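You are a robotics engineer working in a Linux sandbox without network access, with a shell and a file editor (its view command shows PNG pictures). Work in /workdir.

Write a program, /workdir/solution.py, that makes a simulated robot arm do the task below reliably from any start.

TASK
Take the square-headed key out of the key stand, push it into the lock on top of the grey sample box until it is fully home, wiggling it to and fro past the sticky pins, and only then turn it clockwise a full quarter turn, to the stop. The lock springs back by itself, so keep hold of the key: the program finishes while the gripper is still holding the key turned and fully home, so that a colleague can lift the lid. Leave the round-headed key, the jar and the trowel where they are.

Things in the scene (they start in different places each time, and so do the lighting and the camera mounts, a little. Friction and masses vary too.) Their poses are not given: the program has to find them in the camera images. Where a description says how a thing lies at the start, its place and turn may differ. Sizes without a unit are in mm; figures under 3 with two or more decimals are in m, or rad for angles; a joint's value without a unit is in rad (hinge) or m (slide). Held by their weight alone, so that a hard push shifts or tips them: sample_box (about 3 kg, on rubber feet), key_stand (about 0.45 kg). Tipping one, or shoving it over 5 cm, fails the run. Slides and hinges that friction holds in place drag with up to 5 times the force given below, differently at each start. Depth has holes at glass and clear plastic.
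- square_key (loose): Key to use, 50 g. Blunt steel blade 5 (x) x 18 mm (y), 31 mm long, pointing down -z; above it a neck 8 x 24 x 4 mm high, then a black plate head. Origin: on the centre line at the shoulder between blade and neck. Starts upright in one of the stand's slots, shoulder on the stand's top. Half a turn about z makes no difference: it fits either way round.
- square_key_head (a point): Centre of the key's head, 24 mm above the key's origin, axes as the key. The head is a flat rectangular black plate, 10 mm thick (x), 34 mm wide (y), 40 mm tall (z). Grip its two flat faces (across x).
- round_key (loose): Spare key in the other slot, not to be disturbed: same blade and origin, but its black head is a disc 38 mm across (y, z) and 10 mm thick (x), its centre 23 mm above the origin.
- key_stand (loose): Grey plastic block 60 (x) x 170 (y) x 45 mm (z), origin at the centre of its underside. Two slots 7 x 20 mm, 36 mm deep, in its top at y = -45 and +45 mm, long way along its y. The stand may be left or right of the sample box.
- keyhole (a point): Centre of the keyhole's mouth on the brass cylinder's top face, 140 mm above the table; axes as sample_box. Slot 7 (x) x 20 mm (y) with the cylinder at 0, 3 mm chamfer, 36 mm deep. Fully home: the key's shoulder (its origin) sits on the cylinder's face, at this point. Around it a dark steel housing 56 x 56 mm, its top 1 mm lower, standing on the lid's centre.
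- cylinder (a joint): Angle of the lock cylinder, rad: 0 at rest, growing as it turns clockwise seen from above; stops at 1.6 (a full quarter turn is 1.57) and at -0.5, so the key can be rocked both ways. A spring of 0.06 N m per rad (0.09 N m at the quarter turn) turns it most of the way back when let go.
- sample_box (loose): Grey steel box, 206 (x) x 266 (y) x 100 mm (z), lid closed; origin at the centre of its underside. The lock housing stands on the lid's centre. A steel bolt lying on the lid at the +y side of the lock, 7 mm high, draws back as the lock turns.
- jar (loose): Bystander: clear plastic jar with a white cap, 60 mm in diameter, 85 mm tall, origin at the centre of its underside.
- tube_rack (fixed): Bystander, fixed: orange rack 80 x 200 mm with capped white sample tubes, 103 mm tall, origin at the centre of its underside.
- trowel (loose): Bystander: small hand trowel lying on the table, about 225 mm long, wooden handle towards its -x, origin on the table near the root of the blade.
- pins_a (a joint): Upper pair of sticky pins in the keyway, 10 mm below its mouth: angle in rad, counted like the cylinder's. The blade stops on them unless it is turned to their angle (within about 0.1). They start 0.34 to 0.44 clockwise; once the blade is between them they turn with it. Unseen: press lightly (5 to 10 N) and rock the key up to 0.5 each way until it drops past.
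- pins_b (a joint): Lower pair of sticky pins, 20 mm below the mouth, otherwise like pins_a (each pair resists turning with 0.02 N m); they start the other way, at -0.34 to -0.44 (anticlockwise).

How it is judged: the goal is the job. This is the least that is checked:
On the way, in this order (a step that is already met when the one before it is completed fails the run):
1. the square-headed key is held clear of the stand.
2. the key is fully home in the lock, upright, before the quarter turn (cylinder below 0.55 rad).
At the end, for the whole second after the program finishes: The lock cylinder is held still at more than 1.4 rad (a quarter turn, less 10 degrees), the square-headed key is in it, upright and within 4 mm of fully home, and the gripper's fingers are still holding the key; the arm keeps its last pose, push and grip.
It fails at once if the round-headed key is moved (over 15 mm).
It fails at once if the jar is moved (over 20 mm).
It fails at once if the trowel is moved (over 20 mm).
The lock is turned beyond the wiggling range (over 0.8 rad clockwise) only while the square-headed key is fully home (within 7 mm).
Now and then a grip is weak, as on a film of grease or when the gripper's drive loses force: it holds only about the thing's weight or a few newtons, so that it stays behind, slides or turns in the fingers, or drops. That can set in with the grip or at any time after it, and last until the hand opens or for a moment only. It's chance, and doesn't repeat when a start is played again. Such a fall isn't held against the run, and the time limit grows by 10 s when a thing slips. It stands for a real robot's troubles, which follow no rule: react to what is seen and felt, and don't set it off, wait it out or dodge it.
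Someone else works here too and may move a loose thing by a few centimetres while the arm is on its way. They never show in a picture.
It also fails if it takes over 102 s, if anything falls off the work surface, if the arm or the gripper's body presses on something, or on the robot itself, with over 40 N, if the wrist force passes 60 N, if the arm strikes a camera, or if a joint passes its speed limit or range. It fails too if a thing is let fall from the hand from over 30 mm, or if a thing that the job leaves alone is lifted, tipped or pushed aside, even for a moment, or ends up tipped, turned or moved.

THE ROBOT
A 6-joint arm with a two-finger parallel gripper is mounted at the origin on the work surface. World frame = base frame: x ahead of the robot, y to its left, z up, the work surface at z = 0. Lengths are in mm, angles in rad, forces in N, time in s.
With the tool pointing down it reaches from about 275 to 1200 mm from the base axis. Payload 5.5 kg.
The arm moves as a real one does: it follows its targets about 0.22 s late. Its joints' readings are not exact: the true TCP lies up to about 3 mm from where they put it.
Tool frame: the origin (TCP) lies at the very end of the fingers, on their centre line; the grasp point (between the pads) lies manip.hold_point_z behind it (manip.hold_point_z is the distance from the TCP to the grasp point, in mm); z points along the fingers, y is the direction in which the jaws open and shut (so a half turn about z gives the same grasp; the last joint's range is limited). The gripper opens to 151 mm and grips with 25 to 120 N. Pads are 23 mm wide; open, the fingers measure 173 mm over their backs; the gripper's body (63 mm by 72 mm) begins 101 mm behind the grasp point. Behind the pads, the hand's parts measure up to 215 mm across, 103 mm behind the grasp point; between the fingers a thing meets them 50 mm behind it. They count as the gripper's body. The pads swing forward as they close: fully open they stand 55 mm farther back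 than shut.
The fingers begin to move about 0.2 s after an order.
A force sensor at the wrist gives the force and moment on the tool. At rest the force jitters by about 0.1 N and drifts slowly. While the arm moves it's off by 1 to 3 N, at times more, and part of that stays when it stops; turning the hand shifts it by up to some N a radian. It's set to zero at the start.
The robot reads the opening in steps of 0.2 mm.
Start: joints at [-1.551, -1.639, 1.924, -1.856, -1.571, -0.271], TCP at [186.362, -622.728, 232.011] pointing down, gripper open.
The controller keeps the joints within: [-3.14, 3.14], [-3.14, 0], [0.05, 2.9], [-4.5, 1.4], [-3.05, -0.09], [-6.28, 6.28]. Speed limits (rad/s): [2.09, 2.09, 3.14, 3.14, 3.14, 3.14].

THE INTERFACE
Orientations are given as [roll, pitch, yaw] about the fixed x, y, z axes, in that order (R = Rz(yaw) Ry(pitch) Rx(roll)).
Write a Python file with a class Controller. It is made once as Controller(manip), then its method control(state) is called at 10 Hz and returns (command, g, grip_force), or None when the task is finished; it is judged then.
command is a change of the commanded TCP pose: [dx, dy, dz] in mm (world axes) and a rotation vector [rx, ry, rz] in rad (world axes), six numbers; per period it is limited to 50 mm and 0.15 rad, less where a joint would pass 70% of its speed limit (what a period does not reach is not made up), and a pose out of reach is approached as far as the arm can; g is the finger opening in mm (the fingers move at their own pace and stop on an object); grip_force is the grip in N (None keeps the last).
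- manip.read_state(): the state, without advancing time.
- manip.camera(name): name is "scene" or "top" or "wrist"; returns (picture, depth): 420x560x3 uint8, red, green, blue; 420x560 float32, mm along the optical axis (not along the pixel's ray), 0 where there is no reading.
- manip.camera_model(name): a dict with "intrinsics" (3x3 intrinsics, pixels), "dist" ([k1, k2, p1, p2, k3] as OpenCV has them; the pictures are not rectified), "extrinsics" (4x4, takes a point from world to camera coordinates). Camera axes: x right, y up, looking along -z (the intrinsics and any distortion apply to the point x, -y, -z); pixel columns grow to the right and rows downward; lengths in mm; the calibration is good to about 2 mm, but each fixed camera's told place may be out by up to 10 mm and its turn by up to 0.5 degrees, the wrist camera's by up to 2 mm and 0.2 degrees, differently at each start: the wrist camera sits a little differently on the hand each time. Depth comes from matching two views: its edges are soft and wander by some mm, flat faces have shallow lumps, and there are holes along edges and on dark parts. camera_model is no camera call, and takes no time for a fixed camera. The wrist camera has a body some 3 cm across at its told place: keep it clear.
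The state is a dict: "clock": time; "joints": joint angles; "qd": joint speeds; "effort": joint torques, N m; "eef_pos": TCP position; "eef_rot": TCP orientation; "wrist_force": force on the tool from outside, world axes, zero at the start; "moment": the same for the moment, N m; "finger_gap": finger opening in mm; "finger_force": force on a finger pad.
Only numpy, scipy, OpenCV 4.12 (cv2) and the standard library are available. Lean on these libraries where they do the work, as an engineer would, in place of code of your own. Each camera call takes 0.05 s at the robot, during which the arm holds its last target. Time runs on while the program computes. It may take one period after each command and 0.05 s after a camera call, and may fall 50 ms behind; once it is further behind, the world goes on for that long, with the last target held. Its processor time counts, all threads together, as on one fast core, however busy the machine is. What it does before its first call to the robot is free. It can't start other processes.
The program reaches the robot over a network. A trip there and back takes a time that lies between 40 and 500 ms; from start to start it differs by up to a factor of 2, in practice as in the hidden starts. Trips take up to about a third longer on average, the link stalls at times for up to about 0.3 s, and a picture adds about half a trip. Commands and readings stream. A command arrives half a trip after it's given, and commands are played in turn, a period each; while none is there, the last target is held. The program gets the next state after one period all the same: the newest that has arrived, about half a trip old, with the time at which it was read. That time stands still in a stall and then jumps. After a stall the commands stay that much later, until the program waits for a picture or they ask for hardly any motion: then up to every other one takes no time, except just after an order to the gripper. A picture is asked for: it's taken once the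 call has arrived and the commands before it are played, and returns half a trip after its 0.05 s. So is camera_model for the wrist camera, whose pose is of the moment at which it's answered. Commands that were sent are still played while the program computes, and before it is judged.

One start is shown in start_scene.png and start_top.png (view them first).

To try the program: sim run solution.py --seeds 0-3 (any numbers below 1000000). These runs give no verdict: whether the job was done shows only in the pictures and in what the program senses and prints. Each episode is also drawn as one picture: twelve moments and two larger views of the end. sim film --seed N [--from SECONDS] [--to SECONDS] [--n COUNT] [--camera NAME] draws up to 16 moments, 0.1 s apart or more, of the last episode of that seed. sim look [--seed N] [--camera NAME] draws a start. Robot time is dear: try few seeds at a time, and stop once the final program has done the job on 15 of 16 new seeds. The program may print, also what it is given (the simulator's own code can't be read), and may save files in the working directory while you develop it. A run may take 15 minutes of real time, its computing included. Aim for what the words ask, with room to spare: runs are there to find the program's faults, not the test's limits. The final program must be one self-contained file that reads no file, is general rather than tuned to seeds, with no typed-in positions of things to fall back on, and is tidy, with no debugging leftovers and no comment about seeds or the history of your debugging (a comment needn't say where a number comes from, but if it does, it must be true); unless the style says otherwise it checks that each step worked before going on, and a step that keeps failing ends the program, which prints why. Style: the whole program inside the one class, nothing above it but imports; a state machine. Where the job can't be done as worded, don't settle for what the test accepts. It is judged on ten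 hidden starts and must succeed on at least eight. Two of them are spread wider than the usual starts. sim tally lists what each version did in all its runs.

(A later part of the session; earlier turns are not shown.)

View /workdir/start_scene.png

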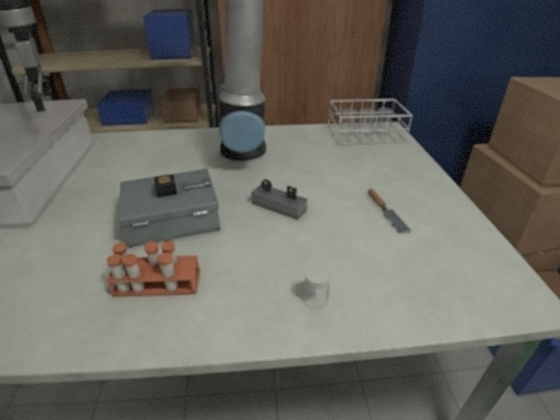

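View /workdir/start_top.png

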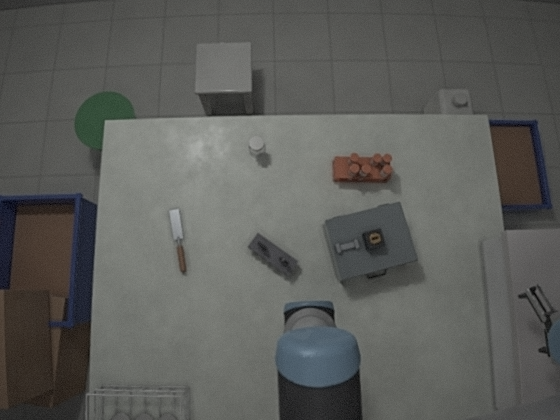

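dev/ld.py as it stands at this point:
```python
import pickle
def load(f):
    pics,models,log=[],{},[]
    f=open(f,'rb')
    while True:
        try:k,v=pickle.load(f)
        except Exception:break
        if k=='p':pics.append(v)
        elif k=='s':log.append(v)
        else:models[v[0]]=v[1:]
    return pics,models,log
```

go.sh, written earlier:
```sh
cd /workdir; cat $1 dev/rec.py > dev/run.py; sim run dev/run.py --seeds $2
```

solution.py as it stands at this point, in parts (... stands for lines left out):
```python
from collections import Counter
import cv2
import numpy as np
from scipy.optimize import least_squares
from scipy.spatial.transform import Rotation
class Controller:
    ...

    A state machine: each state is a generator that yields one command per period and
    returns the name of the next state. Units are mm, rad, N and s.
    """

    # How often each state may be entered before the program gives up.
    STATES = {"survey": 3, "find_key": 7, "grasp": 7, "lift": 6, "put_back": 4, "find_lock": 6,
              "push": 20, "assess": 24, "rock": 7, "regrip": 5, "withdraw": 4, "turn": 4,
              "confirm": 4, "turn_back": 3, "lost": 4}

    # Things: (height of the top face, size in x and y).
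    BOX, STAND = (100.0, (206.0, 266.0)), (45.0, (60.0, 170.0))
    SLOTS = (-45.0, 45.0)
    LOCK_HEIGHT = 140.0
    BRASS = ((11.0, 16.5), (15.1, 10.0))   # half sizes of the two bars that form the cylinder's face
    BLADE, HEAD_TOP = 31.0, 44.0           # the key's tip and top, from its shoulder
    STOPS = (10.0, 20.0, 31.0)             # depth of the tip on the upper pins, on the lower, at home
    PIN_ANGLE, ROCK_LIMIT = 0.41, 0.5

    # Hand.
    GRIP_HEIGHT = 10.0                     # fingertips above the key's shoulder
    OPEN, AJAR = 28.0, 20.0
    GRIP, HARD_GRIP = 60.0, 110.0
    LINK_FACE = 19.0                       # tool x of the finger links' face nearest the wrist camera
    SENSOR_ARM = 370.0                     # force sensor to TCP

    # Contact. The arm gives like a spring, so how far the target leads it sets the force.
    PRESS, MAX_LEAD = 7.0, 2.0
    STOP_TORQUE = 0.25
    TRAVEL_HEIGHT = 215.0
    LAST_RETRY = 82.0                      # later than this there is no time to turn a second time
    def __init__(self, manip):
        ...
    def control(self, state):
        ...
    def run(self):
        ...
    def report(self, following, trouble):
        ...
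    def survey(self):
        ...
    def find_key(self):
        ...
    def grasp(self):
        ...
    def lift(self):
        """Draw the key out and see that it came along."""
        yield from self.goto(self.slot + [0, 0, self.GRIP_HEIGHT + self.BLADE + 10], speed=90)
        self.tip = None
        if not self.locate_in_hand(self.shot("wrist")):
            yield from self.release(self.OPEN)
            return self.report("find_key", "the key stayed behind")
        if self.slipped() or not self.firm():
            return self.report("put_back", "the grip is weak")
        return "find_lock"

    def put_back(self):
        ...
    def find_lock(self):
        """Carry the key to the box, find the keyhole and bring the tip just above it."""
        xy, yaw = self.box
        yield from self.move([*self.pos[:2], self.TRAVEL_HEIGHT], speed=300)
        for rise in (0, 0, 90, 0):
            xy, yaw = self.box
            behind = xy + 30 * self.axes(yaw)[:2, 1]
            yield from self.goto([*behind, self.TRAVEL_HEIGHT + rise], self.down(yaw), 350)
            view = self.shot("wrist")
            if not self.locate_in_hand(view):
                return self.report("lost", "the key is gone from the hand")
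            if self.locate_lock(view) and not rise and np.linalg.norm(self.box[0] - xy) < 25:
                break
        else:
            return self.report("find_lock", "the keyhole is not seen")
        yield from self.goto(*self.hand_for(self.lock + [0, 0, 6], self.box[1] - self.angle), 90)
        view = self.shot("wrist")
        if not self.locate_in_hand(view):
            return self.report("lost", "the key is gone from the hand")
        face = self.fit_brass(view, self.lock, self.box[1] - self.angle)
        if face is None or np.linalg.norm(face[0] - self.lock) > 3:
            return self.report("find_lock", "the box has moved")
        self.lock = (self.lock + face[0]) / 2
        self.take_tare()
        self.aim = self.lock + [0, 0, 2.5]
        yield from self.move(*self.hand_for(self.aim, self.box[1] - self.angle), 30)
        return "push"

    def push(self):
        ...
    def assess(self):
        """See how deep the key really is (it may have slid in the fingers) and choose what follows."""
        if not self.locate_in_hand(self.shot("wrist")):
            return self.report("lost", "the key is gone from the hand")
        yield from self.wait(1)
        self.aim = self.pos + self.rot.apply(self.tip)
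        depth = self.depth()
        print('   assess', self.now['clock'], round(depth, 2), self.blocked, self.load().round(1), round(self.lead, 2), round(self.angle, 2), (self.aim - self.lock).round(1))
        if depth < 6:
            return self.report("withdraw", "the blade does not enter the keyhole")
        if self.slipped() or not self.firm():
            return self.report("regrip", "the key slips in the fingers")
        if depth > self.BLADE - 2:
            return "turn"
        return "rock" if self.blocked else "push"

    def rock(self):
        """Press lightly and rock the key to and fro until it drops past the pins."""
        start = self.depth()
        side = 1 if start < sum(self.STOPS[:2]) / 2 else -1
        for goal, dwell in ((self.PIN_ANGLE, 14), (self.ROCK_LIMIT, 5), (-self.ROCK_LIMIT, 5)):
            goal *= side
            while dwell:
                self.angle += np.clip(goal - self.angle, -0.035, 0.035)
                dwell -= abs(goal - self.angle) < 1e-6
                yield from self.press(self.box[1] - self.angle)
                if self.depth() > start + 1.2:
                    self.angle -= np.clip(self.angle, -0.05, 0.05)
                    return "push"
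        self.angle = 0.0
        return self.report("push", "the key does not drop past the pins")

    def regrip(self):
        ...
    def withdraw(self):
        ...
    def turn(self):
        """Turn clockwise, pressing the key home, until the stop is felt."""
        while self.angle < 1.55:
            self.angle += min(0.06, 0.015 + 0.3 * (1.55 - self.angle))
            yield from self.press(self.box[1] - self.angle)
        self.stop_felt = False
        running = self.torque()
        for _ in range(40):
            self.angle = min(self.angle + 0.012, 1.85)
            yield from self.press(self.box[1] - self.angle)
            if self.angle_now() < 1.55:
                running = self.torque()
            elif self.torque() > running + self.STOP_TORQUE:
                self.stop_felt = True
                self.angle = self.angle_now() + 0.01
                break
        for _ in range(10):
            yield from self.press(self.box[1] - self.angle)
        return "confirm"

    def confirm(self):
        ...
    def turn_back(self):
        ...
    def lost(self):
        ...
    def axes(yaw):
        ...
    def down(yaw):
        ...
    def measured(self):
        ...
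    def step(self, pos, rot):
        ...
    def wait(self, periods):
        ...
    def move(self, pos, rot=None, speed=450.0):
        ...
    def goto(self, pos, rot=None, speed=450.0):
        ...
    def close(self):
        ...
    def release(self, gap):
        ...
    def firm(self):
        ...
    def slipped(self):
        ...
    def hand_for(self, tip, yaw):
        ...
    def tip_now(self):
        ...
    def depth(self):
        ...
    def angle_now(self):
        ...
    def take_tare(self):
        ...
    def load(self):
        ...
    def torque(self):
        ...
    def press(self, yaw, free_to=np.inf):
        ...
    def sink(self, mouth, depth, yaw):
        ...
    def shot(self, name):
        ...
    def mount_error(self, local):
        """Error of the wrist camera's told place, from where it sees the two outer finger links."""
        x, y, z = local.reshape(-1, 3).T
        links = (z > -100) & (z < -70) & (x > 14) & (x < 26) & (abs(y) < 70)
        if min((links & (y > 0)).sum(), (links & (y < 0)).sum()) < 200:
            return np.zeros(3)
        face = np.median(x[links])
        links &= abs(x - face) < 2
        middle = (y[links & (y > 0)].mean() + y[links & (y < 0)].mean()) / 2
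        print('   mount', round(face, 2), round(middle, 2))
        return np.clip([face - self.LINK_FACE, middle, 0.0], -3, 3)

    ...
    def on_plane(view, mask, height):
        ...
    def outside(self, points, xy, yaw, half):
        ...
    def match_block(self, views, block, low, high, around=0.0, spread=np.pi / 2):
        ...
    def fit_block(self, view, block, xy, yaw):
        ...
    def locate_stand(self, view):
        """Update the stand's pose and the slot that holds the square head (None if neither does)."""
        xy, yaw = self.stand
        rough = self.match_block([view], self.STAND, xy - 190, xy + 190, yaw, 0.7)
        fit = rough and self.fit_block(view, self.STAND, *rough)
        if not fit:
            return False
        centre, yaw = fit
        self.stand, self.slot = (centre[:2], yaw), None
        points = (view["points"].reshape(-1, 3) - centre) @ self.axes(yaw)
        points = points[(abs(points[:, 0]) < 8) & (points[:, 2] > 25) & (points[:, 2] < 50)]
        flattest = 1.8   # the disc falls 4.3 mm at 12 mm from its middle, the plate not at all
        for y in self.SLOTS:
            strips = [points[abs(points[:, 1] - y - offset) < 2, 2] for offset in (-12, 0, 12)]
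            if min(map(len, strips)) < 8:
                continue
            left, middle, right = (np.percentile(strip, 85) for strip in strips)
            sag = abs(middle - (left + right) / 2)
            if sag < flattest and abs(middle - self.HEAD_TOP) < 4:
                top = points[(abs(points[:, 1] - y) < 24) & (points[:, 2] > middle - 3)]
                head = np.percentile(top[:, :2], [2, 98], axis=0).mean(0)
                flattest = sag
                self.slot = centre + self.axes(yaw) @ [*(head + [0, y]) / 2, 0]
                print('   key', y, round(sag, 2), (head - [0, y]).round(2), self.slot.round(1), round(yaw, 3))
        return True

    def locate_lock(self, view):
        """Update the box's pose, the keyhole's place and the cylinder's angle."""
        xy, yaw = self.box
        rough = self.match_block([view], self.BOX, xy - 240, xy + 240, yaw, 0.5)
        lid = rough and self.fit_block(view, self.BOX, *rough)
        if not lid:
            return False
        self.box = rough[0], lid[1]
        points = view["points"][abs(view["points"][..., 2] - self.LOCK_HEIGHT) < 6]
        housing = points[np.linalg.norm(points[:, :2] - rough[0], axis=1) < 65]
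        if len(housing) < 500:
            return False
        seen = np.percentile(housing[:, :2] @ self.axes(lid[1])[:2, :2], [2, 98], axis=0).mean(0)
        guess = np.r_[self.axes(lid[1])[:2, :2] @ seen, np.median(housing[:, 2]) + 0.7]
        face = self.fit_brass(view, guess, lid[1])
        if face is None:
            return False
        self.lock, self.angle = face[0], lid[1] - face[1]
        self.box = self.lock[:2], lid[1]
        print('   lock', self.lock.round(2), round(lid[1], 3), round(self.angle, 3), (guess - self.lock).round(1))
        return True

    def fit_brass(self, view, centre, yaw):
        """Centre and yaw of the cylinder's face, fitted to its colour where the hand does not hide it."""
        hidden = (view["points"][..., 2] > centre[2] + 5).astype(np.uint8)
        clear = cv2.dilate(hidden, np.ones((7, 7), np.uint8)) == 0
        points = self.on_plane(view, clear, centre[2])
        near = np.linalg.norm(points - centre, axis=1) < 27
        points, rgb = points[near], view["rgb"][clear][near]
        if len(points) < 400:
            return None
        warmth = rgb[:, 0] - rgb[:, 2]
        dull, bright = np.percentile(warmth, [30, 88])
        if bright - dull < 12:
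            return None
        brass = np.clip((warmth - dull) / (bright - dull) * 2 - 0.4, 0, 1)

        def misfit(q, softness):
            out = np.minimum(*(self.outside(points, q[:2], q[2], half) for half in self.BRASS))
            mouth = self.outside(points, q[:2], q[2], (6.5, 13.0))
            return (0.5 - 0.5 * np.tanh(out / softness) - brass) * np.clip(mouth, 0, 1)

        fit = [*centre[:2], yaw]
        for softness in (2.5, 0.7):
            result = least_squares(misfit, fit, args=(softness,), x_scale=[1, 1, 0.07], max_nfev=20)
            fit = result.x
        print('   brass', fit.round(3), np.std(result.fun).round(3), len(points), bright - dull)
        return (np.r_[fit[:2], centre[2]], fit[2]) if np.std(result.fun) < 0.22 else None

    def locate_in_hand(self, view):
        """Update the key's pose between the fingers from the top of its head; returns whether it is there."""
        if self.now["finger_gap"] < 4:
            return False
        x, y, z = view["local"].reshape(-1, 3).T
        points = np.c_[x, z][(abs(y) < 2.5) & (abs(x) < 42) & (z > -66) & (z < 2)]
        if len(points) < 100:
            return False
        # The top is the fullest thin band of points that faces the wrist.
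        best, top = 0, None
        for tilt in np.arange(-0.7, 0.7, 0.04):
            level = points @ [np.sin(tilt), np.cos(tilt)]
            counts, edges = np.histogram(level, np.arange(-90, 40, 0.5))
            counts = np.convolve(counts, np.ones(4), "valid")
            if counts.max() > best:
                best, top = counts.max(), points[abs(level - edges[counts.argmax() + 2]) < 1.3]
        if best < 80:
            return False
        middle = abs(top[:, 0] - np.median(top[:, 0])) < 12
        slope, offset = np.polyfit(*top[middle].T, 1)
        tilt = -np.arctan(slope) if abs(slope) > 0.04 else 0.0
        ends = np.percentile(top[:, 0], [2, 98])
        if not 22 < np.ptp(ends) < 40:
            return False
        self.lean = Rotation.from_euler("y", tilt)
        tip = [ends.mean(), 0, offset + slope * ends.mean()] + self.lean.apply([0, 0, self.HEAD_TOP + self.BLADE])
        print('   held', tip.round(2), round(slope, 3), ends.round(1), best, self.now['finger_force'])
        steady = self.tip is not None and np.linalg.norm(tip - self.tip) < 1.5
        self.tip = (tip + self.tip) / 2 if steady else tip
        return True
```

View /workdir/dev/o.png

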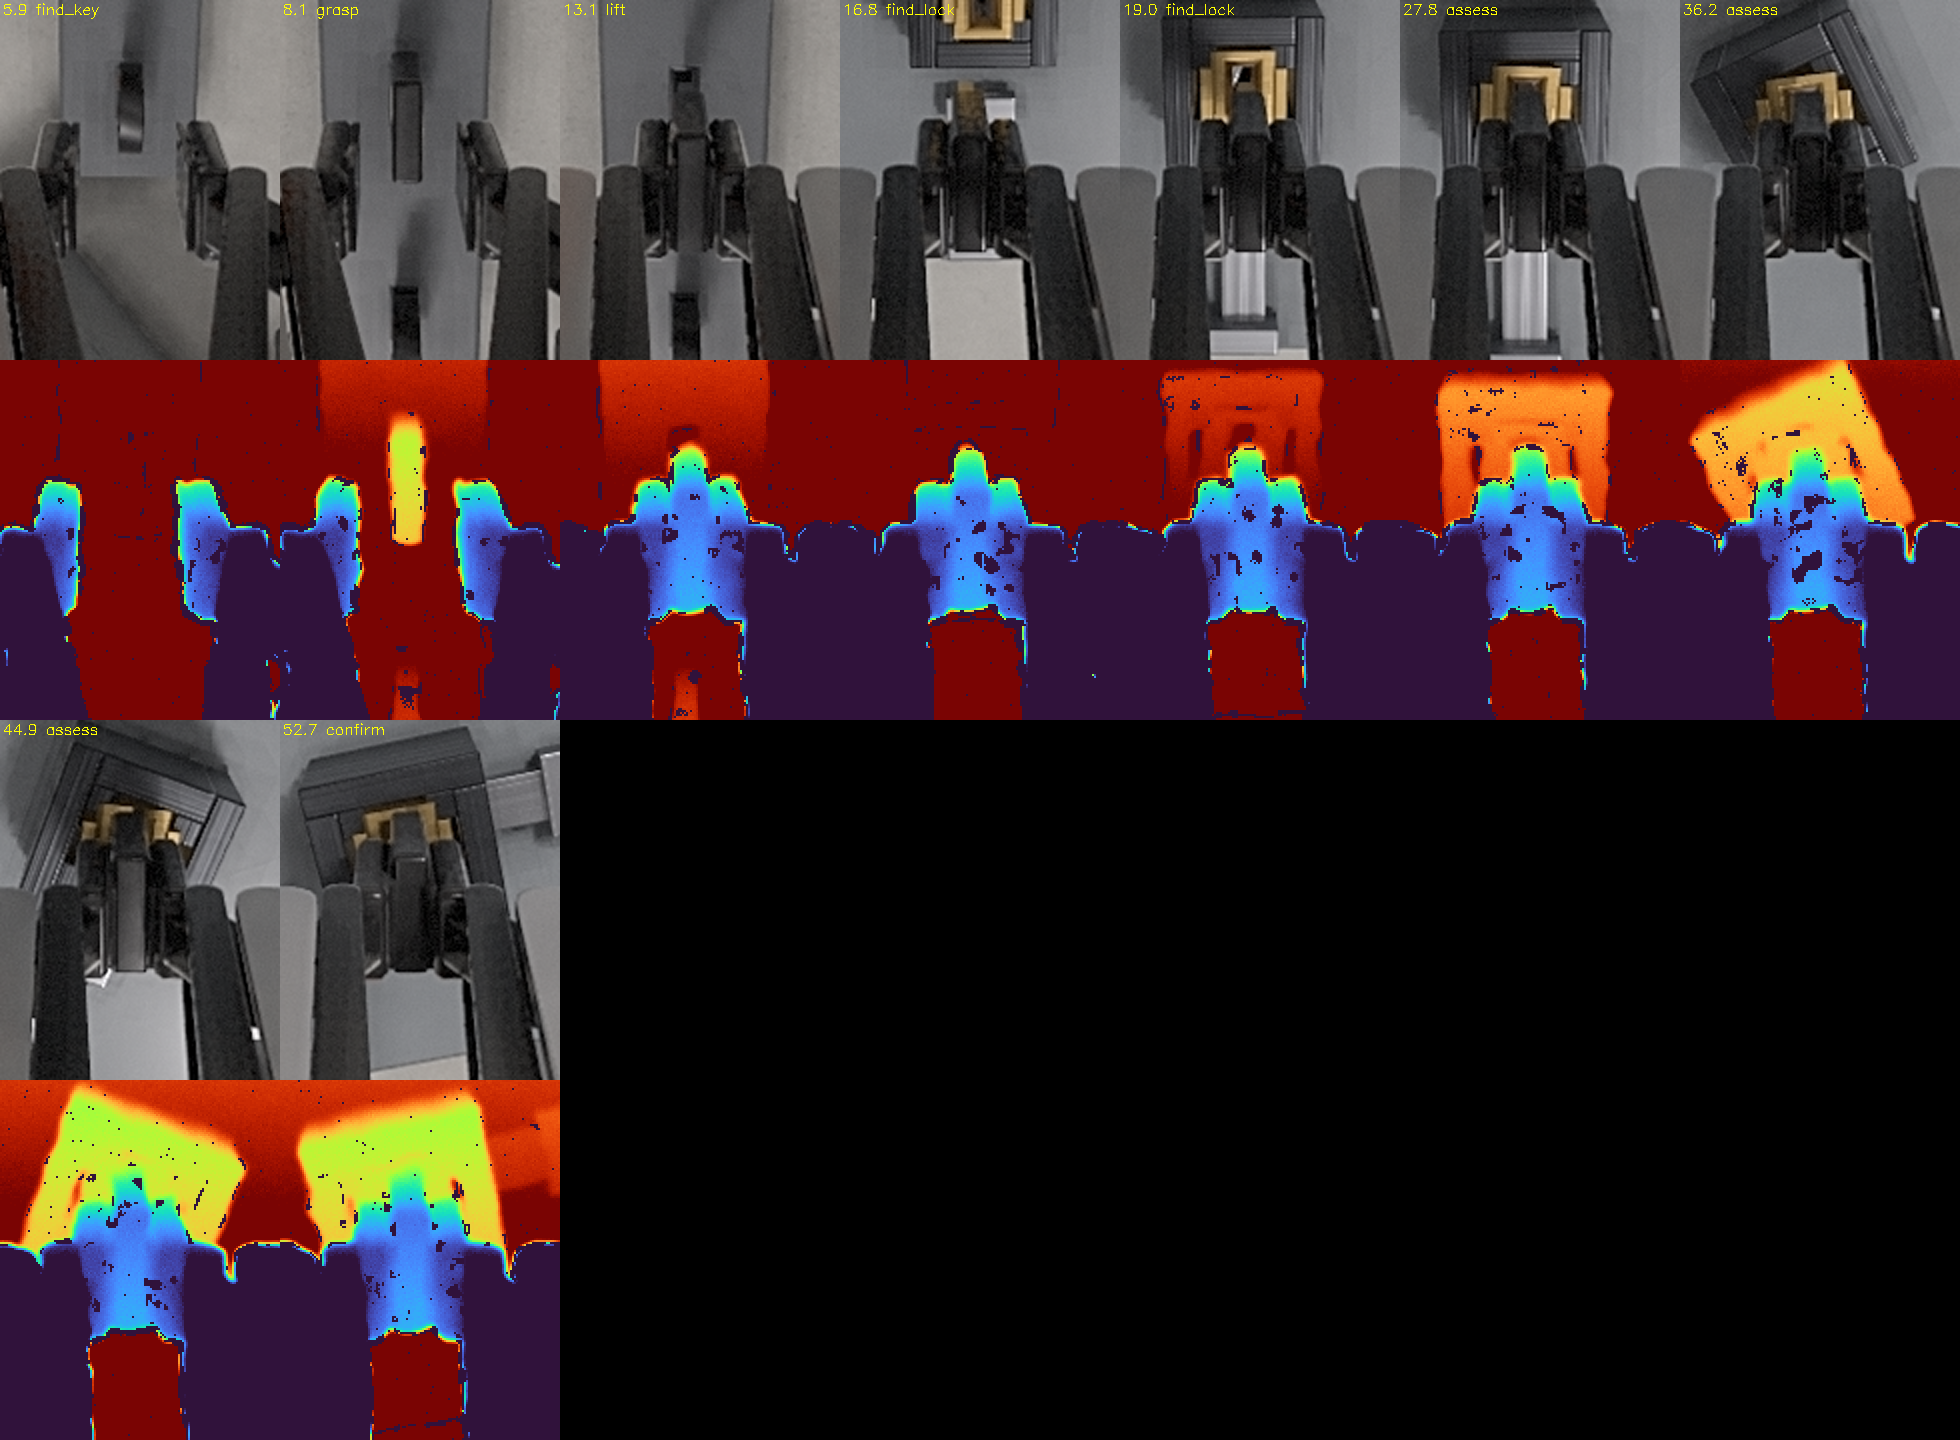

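```bash
cd /workdir; cat > dev/cal.py <<'E'

_B0 = Controller
class Controller(_B0):
    def push(self):
        self.aim += self.rot.apply([1.3,0,0])
        yield from self.sink(self.lock[2], 5, self.box[1]-self.angle)
        yield from self.wait(8)
        if self.depth()<5: return self.report('failed','stuck')
        c=self.pos.copy(); R=self.rot
        for ax in (0,1):
            w=[]
            for s in (1,-1):
                d=[]
                for a in (2.5,3.5):
                    yield from self.move(c+R.apply(np.eye(3)[ax]*s*a),None,8); yield from self.wait(10)
                    d.append((R.inv().apply(self.pos+R.apply(self.tip)-self.lock)[ax], R.inv().apply(self.load())[ax]))
                w.append(d)
            print('WALL',ax,np.round(w,2).tolist())
        yield from self.move(c,None,8)
        yield from self.move(c+[0,0,25],None,40)
        xy,yaw=self.box
        L=[]
        for k in (0,1):
            yy=yaw+k*np.pi*.999
            yield from self.goto([*(xy+30*self.axes(yy)[:2,1]),215],self.down(yy))
            self.box=(xy,yy); self.locate_lock(self.shot('wrist')); L.append(self.lock)
        print('E',R.inv().apply(L[0]-L[1]).round(2)/2)
        return 'done'
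E
cat solution.py dev/cal.py > dev/t.py; sh dev/go.sh dev/t.py 0-3 | grep -v brass
```

```text
seed 0: ran (50.33 s, 0.96 s of it while the program computed)
  peaks (forces smoothed over 0.04 s; joint_speed as a share of its limit): {'wrist_N': 11.19, 'joint_speed': 0.45}
  printed:
    /workdir/dev/r_25871_f565.pkl
       mount 18.35 -0.03
       key -45.0 0.11 [-0.2 -0.2] [575.6 -88.5  45.6] 0.637
       key -45.0 0.38 [-0.38 -0.32] [576.6 -89.6  45.7] 0.635
       held [ 0.18  0.   42.06] 0.0 [-14.9  15.3] 481.0 59.72633600234985
       held [ 0.23  0.   42.08] -0.0 [-14.8  15.3] 408.0 59.725908637046814
       lock [435.28 228.44 140.65] -0.297 0.009 [ 0.1 -0.7  0. ]
       held [-0.08  0.   41.9 ] -0.001 [-15.3  15.1] 436.0 59.728994965553284
    WALL 0 [[[3.8, -3.22], [4.8, -6.89]], [[-1.2, 7.83], [-2.2, 11.67]]]
    WALL 1 [[[2.5, -6.31], [3.5, -10.05]], [[-2.5, 3.14], [-3.5, 6.65]]]
       lock [435.35 228.47 140.7 ] -0.296 0.016 [ 0.2 -0.7  0. ]
       lock [434.23 223.45 141.06] 2.845 0.009 [0.  0.8 0. ]
    E [-2.565  0.22   0.185]
    Done: the key is home and held turned.
seed 1: ran (48.21 s, 1.03 s of it while the program computed)
  peaks (forces smoothed over 0.04 s; joint_speed as a share of its limit): {'wrist_N': 10.99, 'joint_speed': 0.44}
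  printed:
    /workdir/dev/r_25871_0268.pkl
       mount 18.61 -1.95
       key 45.0 0.08 [ 0.32 -0.92] [634.7 141.8  44.6] -0.262
       key 45.0 0.38 [ 0.05 -1.1 ] [634.7 141.6  44.5] -0.265
       held [ 0.7   0.   41.35] -0.012 [-13.9  15.3] 478.0 59.651405811309814
       held [ 0.69  0.   41.31] -0.014 [-14.   15.4] 490.0 59.653993248939514
       lock [ 492.3  -300.3   139.99] 0.266 0.01 [ 0.2 -0.2  0. ]
       held [ 1.02  0.   41.38] -0.002 [-13.7  15.8] 459.0 59.65690076351166
    WALL 0 [[[3.8, -4.3], [4.8, -7.77]], [[-1.2, 5.37], [-2.2, 8.64]]]
    WALL 1 [[[2.5, -6.76], [3.5, -11.45]], [[-2.5, 3.7], [-3.5, 7.88]]]
       lock [ 492.5  -300.14  139.93] 0.263 0.013 [ 0.2 -1.1  0. ]
       lock [ 494.33 -304.92  140.07] 3.405 0.004 [0. 1. 0.]
    E [-2.545  0.28   0.075]
    Done: the key is home and held turned.
seed 2: ran (51.43 s, 1.23 s of it while the program computed)
  peaks (forces smoothed over 0.04 s; joint_speed as a share of its limit): {'wrist_N': 11.58, 'joint_speed': 0.39}; upsets: ['sample_box was moved 19 mm at 16.4 s']
  printed:
    /workdir/dev/r_25871_cda8.pkl
       mount 18.22 -0.43
       key 45.0 0.77 [ 0.16 -1.78] [ 518.6 -117.1   46. ] -0.21
       key 45.0 0.23 [ 0.03 -1.81] [ 518.1 -117.1   45.6] -0.21
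       held [ 0.71  0.   41.8 ] 0.01 [-13.6  15. ] 456.0 59.696765542030334
       held [ 0.88  0.   41.79] 0.01 [-13.7  15.4] 478.0 59.70264673233032
       lock [545.72 140.95 140.56] -0.254 0.012 [ 0.2 -0.8  0. ]
       held [ 0.99  0.   41.86] 0.006 [-13.8  15.8] 471.0 59.70266103744507
    17.3 s, find_lock: the box has moved
       held [ 1.22  0.   41.89] 0.01 [-13.2  15.7] 453.0 59.70259487628937
       lock [562.37 131.6  140.39] -0.255 0.005 [ 0.1 -0.8  0. ]
       held [ 0.75  0.   41.76] 0.002 [-13.8  15.3] 443.0 59.703333377838135
    WALL 0 [[[3.8, -2.34], [4.8, -5.95]], [[-1.2, 8.33], [-2.2, 12.01]]]
    WALL 1 [[[2.5, -7.48], [3.5, -11.32]], [[-2.5, 2.09], [-3.5, 5.34]]]
       lock [562.42 131.7  140.48] -0.257 0.01 [-0.1 -0.6  0. ]
       lock [563.11 126.42 140.77] 2.887 0.015 [-0.   0.7  0. ]
    E [-2.465  1.01   0.145]
    Done: the key is home and held turned.
seed 3: ran (49.34 s, 1.09 s of it while the program computed)
  peaks (forces smoothed over 0.04 s; joint_speed as a share of its limit): {'wrist_N': 9.93, 'joint_speed': 0.46}; upsets: ['sample_box was moved 25 mm at 14.2 s']
  printed:
    /workdir/dev/r_25871_35a4.pkl
       mount 19.55 -0.63
       key -45.0 0.22 [ 0.14 -0.4 ] [505.7  51.8  46.2] -0.126
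       key -45.0 0.08 [-0.09 -0.27] [506.2  50.2  46.5] -0.131
       held [-0.09  0.   42.02] 0.001 [-15.3  15.1] 404.0 59.75974917411804
       held [ 0.5  0.  42. ] 0.005 [-14.4  15.4] 436.0 59.761962890625
       lock [ 463.52 -257.5   140.92] 0.04 -0.01 [ 0.7 -2.2  0. ]
       held [-0.12  0.   42.04] 0.001 [-15.2  14.9] 453.0 59.76267457008362
       lock [ 463.53 -257.39  140.94] 0.042 0.008 [ 0.2 -0.5  0. ]
       held [2.000e-02 0.000e+00 4.209e+01] 0.004 [-15.   15.1] 433.0 59.763396978378296
    WALL 0 [[[3.8, -3.58], [4.8, -7.0]], [[-1.2, 6.3], [-2.2, 9.51]]]
    WALL 1 [[[2.5, -5.64], [3.5, -10.22]], [[-2.5, 4.53], [-3.5, 8.76]]]
       lock [ 463.53 -257.44  141.  ] 0.039 0.012 [ 0.3 -0.5  0. ]
       lock [ 464.37 -262.44  141.17] 3.184 0.014 [-0.3  0.7  0. ]
    E [-2.51   0.335  0.085]
    Done: the key is home and held turned.
seed 0 drawn, picture: /workdir/pics/film_12_0.png
seed 1 drawn, picture: /workdir/pics/film_12_1.png
seed 2 drawn, picture: /workdir/pics/film_12_2.png
seed 3 drawn, picture: /workdir/pics/film_12_3.png
4 run
```

```bash
cd /workdir; cat > dev/replay.py <<'E'
import sys,numpy as np,cv2,glob
sys.path.insert(0,'/workdir');sys.path.insert(0,'/workdir/dev')
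from ld import load
from solution import Controller
np.set_printoptions(precision=3,suppress=True,linewidth=200)
class M:
    def __init__(s,models):s.models=models
    def camera_model(s,n):return s.models[n][0]
    def camera(s,n):return s.p[1],s.p[2]
    def read_state(s):return s.p[3]
def views(f):
    pics,models,log=load(f);m=M(models);c=Controller(m)
    for p in pics:
        m.p=p;yield c,p,c.shot(p[0])
E
cat > dev/f.py <<'E'
from replay import *
for f in sorted(glob.glob('dev/r_25871*')):
    for c,p,v in views(f):
        if p[0]!='wrist':continue
        P,L=v['points'],v['local']
        h=0 if p[4] in('find_key','grasp','lift') else 100
        k=abs(P[...,2]-h)<3.5
        A=np.c_[L[k][:,:2],np.ones(k.sum())];s=np.linalg.lstsq(A,L[k][:,2],rcond=None)[0]
        x,y,z=L.reshape(-1,3).T;k=(z>-125)&(z<-70)&(abs(x-19)<2)&(abs(y)<70)
        print(p[4],'plane',s,'link slope',np.polyfit(z[k],x[k],1))
E
python3 dev/f.py
```

```text
   mount 18.61 -1.95
find_key plane [  0.004  -0.003 160.18 ] link slope [ 0.006 19.508]
grasp plane [ 0.004 -0.003 98.955] link slope [ 0.007 19.599]
lift plane [ 0.004 -0.003 95.778] link slope [ 0.001 18.973]
find_lock plane [  0.005   0.002 114.317] link slope [ 0.002 19.041]
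find_lock plane [ 0.006  0.002 86.84 ] link slope [ 0.004 19.237]
push plane [  0.005   0.002 114.383] link slope [ 0.003 19.112]
push plane [ -0.003  -0.002 114.51 ] link slope [ 0.006 19.445]
   mount 19.55 -0.63
find_key plane [  0.004  -0.002 158.64 ] link slope [ 0.001 19.029]
grasp plane [ 0.005 -0.002 98.921] link slope [-0.001 18.854]
lift plane [ 0.005 -0.002 96.13 ] link slope [ 0.004 19.352]
find_lock plane [  0.005   0.001 113.417] link slope [ 0.002 19.165]
find_lock plane [  0.005   0.001 113.252] link slope [ 0.004 19.416]
find_lock plane [ 0.006  0.001 87.352] link slope [ 0.004 19.38 ]
push plane [  0.005   0.001 113.244] link slope [ 0.005 19.506]
push plane [ -0.004   0.    113.373] link slope [ 0.002 19.138]
   mount 18.22 -0.43
find_key plane [  0.004  -0.003 158.76 ] link slope [ 0.009 19.795]
grasp plane [ 0.004 -0.004 99.067] link slope [ 0.007 19.559]
lift plane [ 0.004 -0.004 95.537] link slope [ 0.007 19.536]
find_lock plane [  0.002  -0.006 113.771] link slope [ 0.007 19.505]
find_lock plane [ 0.003 -0.006 87.079] link slope [ 0.005 19.33 ]
find_lock plane [  0.002  -0.006 113.701] link slope [ 0.006 19.449]
find_lock plane [ 0.003 -0.006 87.067] link slope [ 0.007 19.559]
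push plane [  0.002  -0.006 113.755] link slope [ 0.008 19.668]
push plane [ -0.002   0.    113.512] link slope [ 0.005 19.311]
   mount 18.35 -0.03
find_key plane [  0.005   0.004 159.223] link slope [ 0.007 19.628]
grasp plane [ 0.006  0.004 99.124] link slope [ 0.005 19.455]
lift plane [ 0.006  0.004 96.249] link slope [ 0.004 19.319]
find_lock plane [  0.002  -0.002 113.748] link slope [ 0.004 19.252]
find_lock plane [ 0.003 -0.002 87.353] link slope [ 0.006 19.593]
push plane [  0.002  -0.002 113.704] link slope [ 0.003 19.262]
push plane [ -0.002   0.006 113.508] link slope [ 0.006 19.504]
```

```bash
cd /workdir; python3 - <<'E'
s=open('solution.py').read()
def rep(a,b):
    global s
    assert s.count(a)==1,a
    s=s.replace(a,b)
rep('''    LINK_FACE = 19.0                       # tool x of the finger links' face nearest the wrist camera
''','''    LINKS = (21.4, -0.35)                  # the outer links' near face and middle, as a true camera sees them
    EDGE_BIAS = 1.8                        # depth wears away a head's far edge: it seems this much nearer
''')
rep("(x > 14) & (x < 26)","(x > 14.5) & (x < 27)")
rep("np.clip([face - self.LINK_FACE, middle, 0.0], -3, 3)","np.r_[np.subtract([face, middle], self.LINKS).clip(-5, 5), 0.0]")
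rep("self.lean.apply([0, 0, self.HEAD_TOP + self.BLADE])","self.lean.apply(\n            [-self.EDGE_BIAS, 0, self.HEAD_TOP + self.BLADE])")
rep("[2, 98], axis=0).mean(0)\n                flattest","[2, 98], axis=0).mean(0) + [0, self.EDGE_BIAS]\n                flattest")
rep("7.0, 2.0","7.0, 2.8")
rep('"push": 20,','"push": 20, "seek": 3,')
rep('''        if not self.locate_in_hand(self.shot("wrist")):
            return self.report("lost", "the key is gone from the hand")
        yield from self.wait(1)
''','''        before = self.tip
        if not self.locate_in_hand(self.shot("wrist")):
            return self.report("lost", "the key is gone from the hand")
        yield from self.wait(1)
        slid = np.linalg.norm(self.tip - before) > 1.8
''')
rep('''            return self.report("withdraw", "the blade does not enter the keyhole")
        if self.slipped() or''','''            return self.report("withdraw" if slid else "seek", "the blade does not enter the keyhole")
        if slid or self.slipped() or''')
rep('''    def rock(self):''','''    def seek(self):
        """Slide the tip about on the cylinder's face, pressing lightly, until it finds the slot."""
        start, centre = self.depth(), self.aim[:2].copy()
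        axes = self.axes(self.box[1] - self.angle)[:2, :2]
        for corner in ((0, -4), (0, 4), (3, 0), (-3, 0), (0, 0)):
            goal = centre + axes @ corner
            for place in np.linspace(self.aim[:2], goal, int(np.linalg.norm(goal - self.aim[:2]) / 0.4) + 2):
                self.aim[:2] = place
                yield from self.press(self.box[1] - self.angle)
                if self.depth() > start + 0.9:
                    self.aim[:2] = self.tip_now()[:2]
                    return "push"
        return self.report("withdraw", "the slot is not found by touch")

    def rock(self):''')
rep('''        while self.angle < 1.55:
            self.angle += min(0.06, 0.015 + 0.3 * (1.55 - self.angle))''','''        while self.angle < 1.6:
            self.angle += min(0.06, 0.015 + 0.3 * (1.6 - self.angle))''')
rep("min(self.angle + 0.012, 1.85)","min(self.angle + 0.012, 1.9)")
rep("dull, bright = np.percentile(warmth, [30, 88])","dull, bright = np.percentile(warmth, 30), np.median(warmth[warmth > warmth.max() / 2 - 1])")
rep('''        warmth = rgb[:, 0] - rgb[:, 2]
        dull, bright = np.percentile(warmth, 30), np.median(warmth[warmth > warmth.max() / 2 - 1])
        if bright - dull < 12:
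            return None
''','''        warmth = rgb[:, 0] - rgb[:, 2]
        dull, peak = np.percentile(warmth, [30, 98.5])
        if peak - dull < 15:
            return None
        bright = np.median(warmth[warmth > (dull + peak) / 2])
''')
rep('''        face = self.fit_brass(view, self.lock, self.box[1] - self.angle)
        if face is None or np.linalg.norm(face[0] - self.lock) > 3:
            return self.report("find_lock", "the box has moved")
        self.lock = (self.lock + face[0]) / 2
''','''        face = self.fit_brass(view, self.lock, self.box[1] - self.angle)
        if face is None or np.linalg.norm(face[0] - self.lock) > 2:
            return self.report("find_lock", "the box has moved")
        self.lock = (self.lock + face[0]) / 2
''')
open('solution.py','w').write(s)
E
sh dev/go.sh solution.py 4-11 | grep -v held
```

```text
seed 4: ran (63.3 s, 0.87 s of it while the program computed)
  peaks (forces smoothed over 0.04 s; joint_speed as a share of its limit): {'wrist_N': 10.5, 'joint_speed': 0.35}
  printed:
    /workdir/dev/r_26181_1071.pkl
       mount 19.35 -0.65
       key 45.0 0.28 [0.07 0.42] [ 636.3 -158.8   41.7] -0.011
       key 45.0 0.07 [0.43 0.24] [ 636.1 -158.8   41.6] -0.007
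    12.3 s, lift: the grip is weak
       key 45.0 0.11 [0.15 0.85] [ 636.3 -158.8   41.7] -0.012
       brass [ 5.59848e+02  9.95000e+01 -2.67000e-01] 0.113 3835 57.0
       lock [559.85  99.5  137.23] -0.26 0.007 [ 0.2 -0.8  0. ]
       brass [ 5.59741e+02  9.87770e+01 -2.64000e-01] 0.126 2273 52.0
       assess 40.1167 9.67 True [-1.1  0.   8.2] 0.66 0.01 [ -0.3   0.1 -10.3]
       assess 46.4333 19.42 True [-1.6 -0.3  8.9] 0.71 0.36 [ -0.3   0.1 -20.1]
       assess 54.4417 30.44 True [-1.6  0.3  9.9] 0.76 -0.39 [ -0.1   0.  -31.2]
       brass [559.25   99.687  -1.866] 0.072 1832 36.0
       confirm 61.8 (np.float64(1.6058238770358482), array([-0.54,  0.55,  0.  ])) True 1.7812041872158222 30.364264611218886 [-0.5  1.2  7. ] 0.4343167123278016 60.98134161406051
seed 5: ran (50.27 s, 0.82 s of it while the program computed)
  peaks (forces smoothed over 0.04 s; joint_speed as a share of its limit): {'wrist_N': 9.43, 'joint_speed': 0.45}
  printed:
    /workdir/dev/r_26181_7391.pkl
       mount 20.98 -0.39
       key -45.0 0.09 [0.42 2.19] [597.6 115.6  45.3] -0.668
       key -45.0 0.08 [0.04 2.48] [597.5 113.6  45.2] -0.668
       brass [ 4.78501e+02 -1.99533e+02 -1.47000e-01] 0.079 4115 62.0
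       lock [ 478.5  -199.53  140.48] -0.137 0.009 [ 0.3 -0.4  0. ]
       brass [ 4.78338e+02 -2.00171e+02 -1.39000e-01] 0.129 2279 62.0
       assess 25.8 10.48 True [-1.1  0.9  8.2] 0.66 0.01 [ -0.1   0.3 -11.1]
       assess 32.7833 20.2 True [-1.1  1.2  9.2] 0.72 0.36 [  0.3   0.  -20.9]
       assess 41.4333 31.19 True [-0.9  1.1  9.2] 0.67 -0.36 [  0.3   0.3 -31.9]
       brass [ 477.685 -199.39    -1.759] 0.064 1908 41.0
       confirm 48.7583 (np.float64(1.6216878927937273), array([-0.73,  0.46,  0.  ])) True 1.7887100352556686 31.102896289115847 [-0.3 -0.5  6.9] 0.5510483635777583 61.335522456574836
seed 6: ran (53.78 s, 0.82 s of it while the program computed)
  peaks (forces smoothed over 0.04 s; joint_speed as a share of its limit): {'wrist_N': 9.11, 'joint_speed': 0.34}
  printed:
    /workdir/dev/r_26181_8574.pkl
       mount 19.38 0.15
       key 45.0 0.0 [-0.15  0.82] [ 676.  -185.4   45.1] 0.181
       key 45.0 0.01 [0.09 0.33] [ 675.8 -185.4   45. ] 0.178
       brass [ 6.30035e+02  1.36187e+02 -8.70000e-02] 0.105 4076 57.0
       lock [630.03 136.19 140.35] -0.081 0.006 [ 0.4 -1.1  0. ]
       brass [ 6.30342e+02  1.35912e+02 -7.30000e-02] 0.131 2307 54.0
       assess 28.0583 9.76 True [-1.3  0.1  7.9] 0.67 0.01 [ -0.2  -0.2 -10.4]
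       assess 35.0417 19.5 True [-1.7 -0.2  8.6] 0.72 0.36 [ -0.3  -0.2 -20.2]
       assess 44.35 30.53 True [-1.6  0.3  8.8] 0.74 -0.45 [ -0.5  -0.1 -31.2]
       brass [629.435 135.46   -1.672] 0.074 1918 38.0
       confirm 52.2167 (np.float64(1.5916243514745305), array([-0.75, -0.59,  0.  ])) True 1.7865227529133325 30.45851004339694 [ 0.1 -0.5  6.9] 0.4411434523985092 61.29114665694942
seed 7: ran (52.98 s, 0.78 s of it while the program computed)
  peaks (forces smoothed over 0.04 s; joint_speed as a share of its limit): {'wrist_N': 9.51, 'joint_speed': 0.47}
  printed:
    /workdir/dev/r_26181_96a0.pkl
       mount 19.45 -1.34
       key -45.0 0.03 [0.11 2.01] [513.5  40.2  46.9] 0.252
       key -45.0 0.16 [0.42 1.17] [514.3  38.8  47. ] 0.244
       brass [ 4.59395e+02 -2.36065e+02 -1.71000e-01] 0.089 4149 69.0
       lock [ 459.4  -236.06  141.55] -0.172 -0.001 [-0.1 -0.3  0. ]
       brass [ 4.59651e+02 -2.36909e+02 -1.78000e-01] 0.108 2408 64.0
       assess 26.6583 10.28 True [-0.9  1.1  8.2] 0.67 -0.0 [  0.    0.1 -10.9]
       assess 33.8667 20.16 True [-1.1  1.1  9.5] 0.7 0.36 [ -0.2   0.4 -20.8]
       assess 43.8583 31.08 True [-0.9  0.9  9. ] 0.67 -0.45 [ -0.4   0.6 -31.7]
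       brass [ 458.725 -235.993   -1.761] 0.076 1950 44.0
       confirm 51.45 (np.float64(1.5898517789566535), array([-0.8 ,  0.49,  0.  ])) True 1.7835509605106232 31.03783749429394 [-0.2 -0.8  7.2] 0.43461687602522137 61.30079293376184
seed 8: ran (76.54 s, 0.98 s of it while the program computed)
  peaks (forces smoothed over 0.04 s; joint_speed as a share of its limit): {'wrist_N': 24.4, 'joint_speed': 0.37}; upsets: ['sample_box was moved 16 mm at 23.9 s']
  printed:
    /workdir/dev/r_26222_61e2.pkl
       mount 18.89 -1.23
       key -45.0 0.34 [0.41 1.87] [ 561.8 -190.1   45.2] 0.292
       key -45.0 0.31 [0.31 1.04] [ 563.1 -191.5   45.3] 0.285
       brass [3.95144e+02 3.20138e+02 1.57000e-01] 0.091 4097 59.0
       lock [395.14 320.14 140.35] 0.162 0.004 [0.4 0.1 0. ]
       brass [3.95857e+02 3.19463e+02 1.64000e-01] 0.092 2276 56.0
       assess 30.3833 -0.15 True [1.  0.7 8.7] 0.35 0.0 [-0.5 -0.3 -0.7]
    30.4 s, assess: the blade does not enter the keyhole
    37.7 s, seek: the slot is not found by touch
       brass [4.04516e+02 3.33242e+02 2.07000e-01] 0.097 3854 58.0
       lock [404.52 333.24 140.2 ] 0.165 -0.042 [ 0.2 -1.1  0. ]
       brass [4.04738e+02 3.32690e+02 2.08000e-01] 0.102 2340 56.0
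       assess 50.0417 9.9 True [-1.3 -0.6  8.7] 0.69 -0.04 [ -0.1   0.  -10.6]
       assess 58.1833 19.77 True [-0.6 -0.7  8.3] 0.66 0.36 [ -0.4  -0.1 -20.4]
       assess 67.225 30.71 True [-2.2 -0.8  9.9] 0.71 -0.45 [ -0.1   0.1 -31.4]
       brass [403.907 332.552  -1.485] 0.08 1910 44.0
       confirm 75.0083 (np.float64(1.6504534906406272), array([-0.72, -0.41,  0.  ])) True 1.790460181743897 30.683555038187677 [0.3 0.1 7. ] 0.5290066995392595 61.437919202653575
seed 9: ran (71.48 s, 0.95 s of it while the program computed)
  peaks (forces smoothed over 0.04 s; joint_speed as a share of its limit): {'wrist_N': 28.35, 'joint_speed': 0.47}; upsets: ['sample_box was moved 22 mm at 19.9 s']
  printed:
    /workdir/dev/r_26225_77a2.pkl
       mount 19.72 0.19
       key 45.0 0.12 [-0.17  0.65] [432.9  97.3  47.8] 0.474
       key 45.0 0.14 [0.03 0.64] [432.8  97.   47.4] 0.477
       brass [ 4.55349e+02 -2.14159e+02  1.50000e-01] 0.087 4201 57.0
       lock [ 455.35 -214.16  142.12] 0.162 0.012 [ 0.5 -0.2  0. ]
       brass [ 4.55641e+02 -2.14881e+02  1.51000e-01] 0.08 2343 61.0
       assess 24.6417 0.96 True [ 0.8 -0.9  5.7] 0.36 0.01 [-0.6  0.7 -1.5]
    24.6 s, assess: the blade does not enter the keyhole
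    31.9 s, seek: the slot is not found by touch
       brass [ 4.36344e+02 -2.24771e+02  1.49000e-01] 0.079 4313 57.0
       lock [ 436.34 -224.77  142.2 ] 0.158 0.009 [ 0.1 -0.1  0. ]
       brass [ 4.36635e+02 -2.25673e+02  1.42000e-01] 0.079 2335 62.0
       assess 44.9417 10.5 True [-0.8  1.   8.7] 0.68 0.01 [ -0.2   0.4 -11.2]
       assess 52.1167 20.2 True [-0.7  1.4  9. ] 0.67 0.36 [ -0.4   0.5 -20.9]
       assess 62.2 31.12 True [ 0.5 -0.4  7.1] 0.63 -0.45 [ -0.7   1.1 -31.8]
       brass [ 435.058 -224.255   -1.425] 0.063 1886 37.0
       confirm 69.9333 (np.float64(1.58293006187354), array([-1.43,  0.97,  0.  ])) True 1.7884806588274953 31.12997210252925 [-0.2 -1.   7.1] 0.5210820861369483 61.42544779337186
seed 10: ran (53.53 s, 0.76 s of it while the program computed)
  peaks (forces smoothed over 0.04 s; joint_speed as a share of its limit): {'wrist_N': 18.06, 'joint_speed': 0.37}
  printed:
    /workdir/dev/r_26226_4141.pkl
       mount 18.21 -2.01
       key 45.0 0.22 [0.67 0.93] [ 449.  -269.6   44.5] -0.211
       key 45.0 0.01 [0.33 0.76] [ 449.  -269.6   44.2] -0.218
       brass [ 5.38443e+02  1.76191e+02 -2.28000e-01] 0.09 4121 85.0
       lock [538.44 176.19 139.11] -0.216 0.012 [ 0.3 -0.7  0. ]
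       brass [ 5.38397e+02  1.75891e+02 -2.09000e-01] 0.121 2349 72.0
       assess 27.0167 9.95 True [-1.5 -0.2  8. ] 0.66 0.01 [ -0.2   0.1 -10.6]
       assess 34.6667 19.77 True [-1.5 -0.5  9.1] 0.72 0.36 [ -0.2  -0.2 -20.5]
       assess 44.2917 30.85 True [ 1.2  0.1 10.7] 0.98 -0.45 [ -0.8  -0.3 -31.9]
       brass [537.645 176.174  -1.818] 0.065 1948 57.0
       confirm 51.9917 (np.float64(1.6028025879332353), array([-0.77,  0.13,  0.  ])) True 1.7854261380362704 30.773990763613313 [0.2 0.8 7.1] 0.44390762481225815 61.13205412584648
seed 11: ran (49.26 s, 0.74 s of it while the program computed)
  peaks (forces smoothed over 0.04 s; joint_speed as a share of its limit): {'wrist_N': 9.9, 'joint_speed': 0.47}
  printed:
    /workdir/dev/r_26232_93ae.pkl
       mount 17.62 -0.08
       key 45.0 0.31 [0.03 0.34] [ 610.5 -178.6   43.3] -0.666
       key 45.0 0.31 [0.57 0.61] [ 610.4 -178.9   43.1] -0.667
       brass [ 5.80958e+02  2.14112e+02 -2.93000e-01] 0.091 4020 62.0
       lock [580.96 214.11 138.19] -0.289 0.004 [-0.5 -0.9  0. ]
       brass [ 5.80952e+02  2.13673e+02 -2.82000e-01] 0.112 2278 55.0
       assess 25.0917 9.51 True [-1.5 -0.2  8.2] 0.7 0.0 [ -0.    0.  -10.1]
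       assess 31.8833 19.29 True [-1.1 -0.6  9. ] 0.73 0.36 [ -0.   -0.3 -20. ]
       assess 40.0917 30.34 True [-2.3 -0.4 10. ] 0.79 -0.45 [  0.3  -0.2 -31.1]
       brass [580.67  214.036  -1.931] 0.074 1917 41.5
       confirm 47.7417 (np.float64(1.6413897805681676), array([-0.28,  0.14,  0.  ])) True 1.7894035648725486 30.31619341755865 [-0.1  0.8  7. ] 0.4834245127176844 61.12474647805357
seed 4 drawn, picture: /workdir/pics/film_20_4.png
seed 5 drawn, picture: /workdir/pics/film_20_5.png
seed 6 drawn, picture: /workdir/pics/film_20_6.png
seed 7 drawn, picture: /workdir/pics/film_20_7.png
seed 8 drawn, picture: /workdir/pics/film_20_8.png
seed 9 drawn, picture: /workdir/pics/film_20_9.png
seed 10 drawn, picture: /workdir/pics/film_20_10.png
seed 11 drawn, picture: /workdir/pics/film_20_11.png
8 run
```

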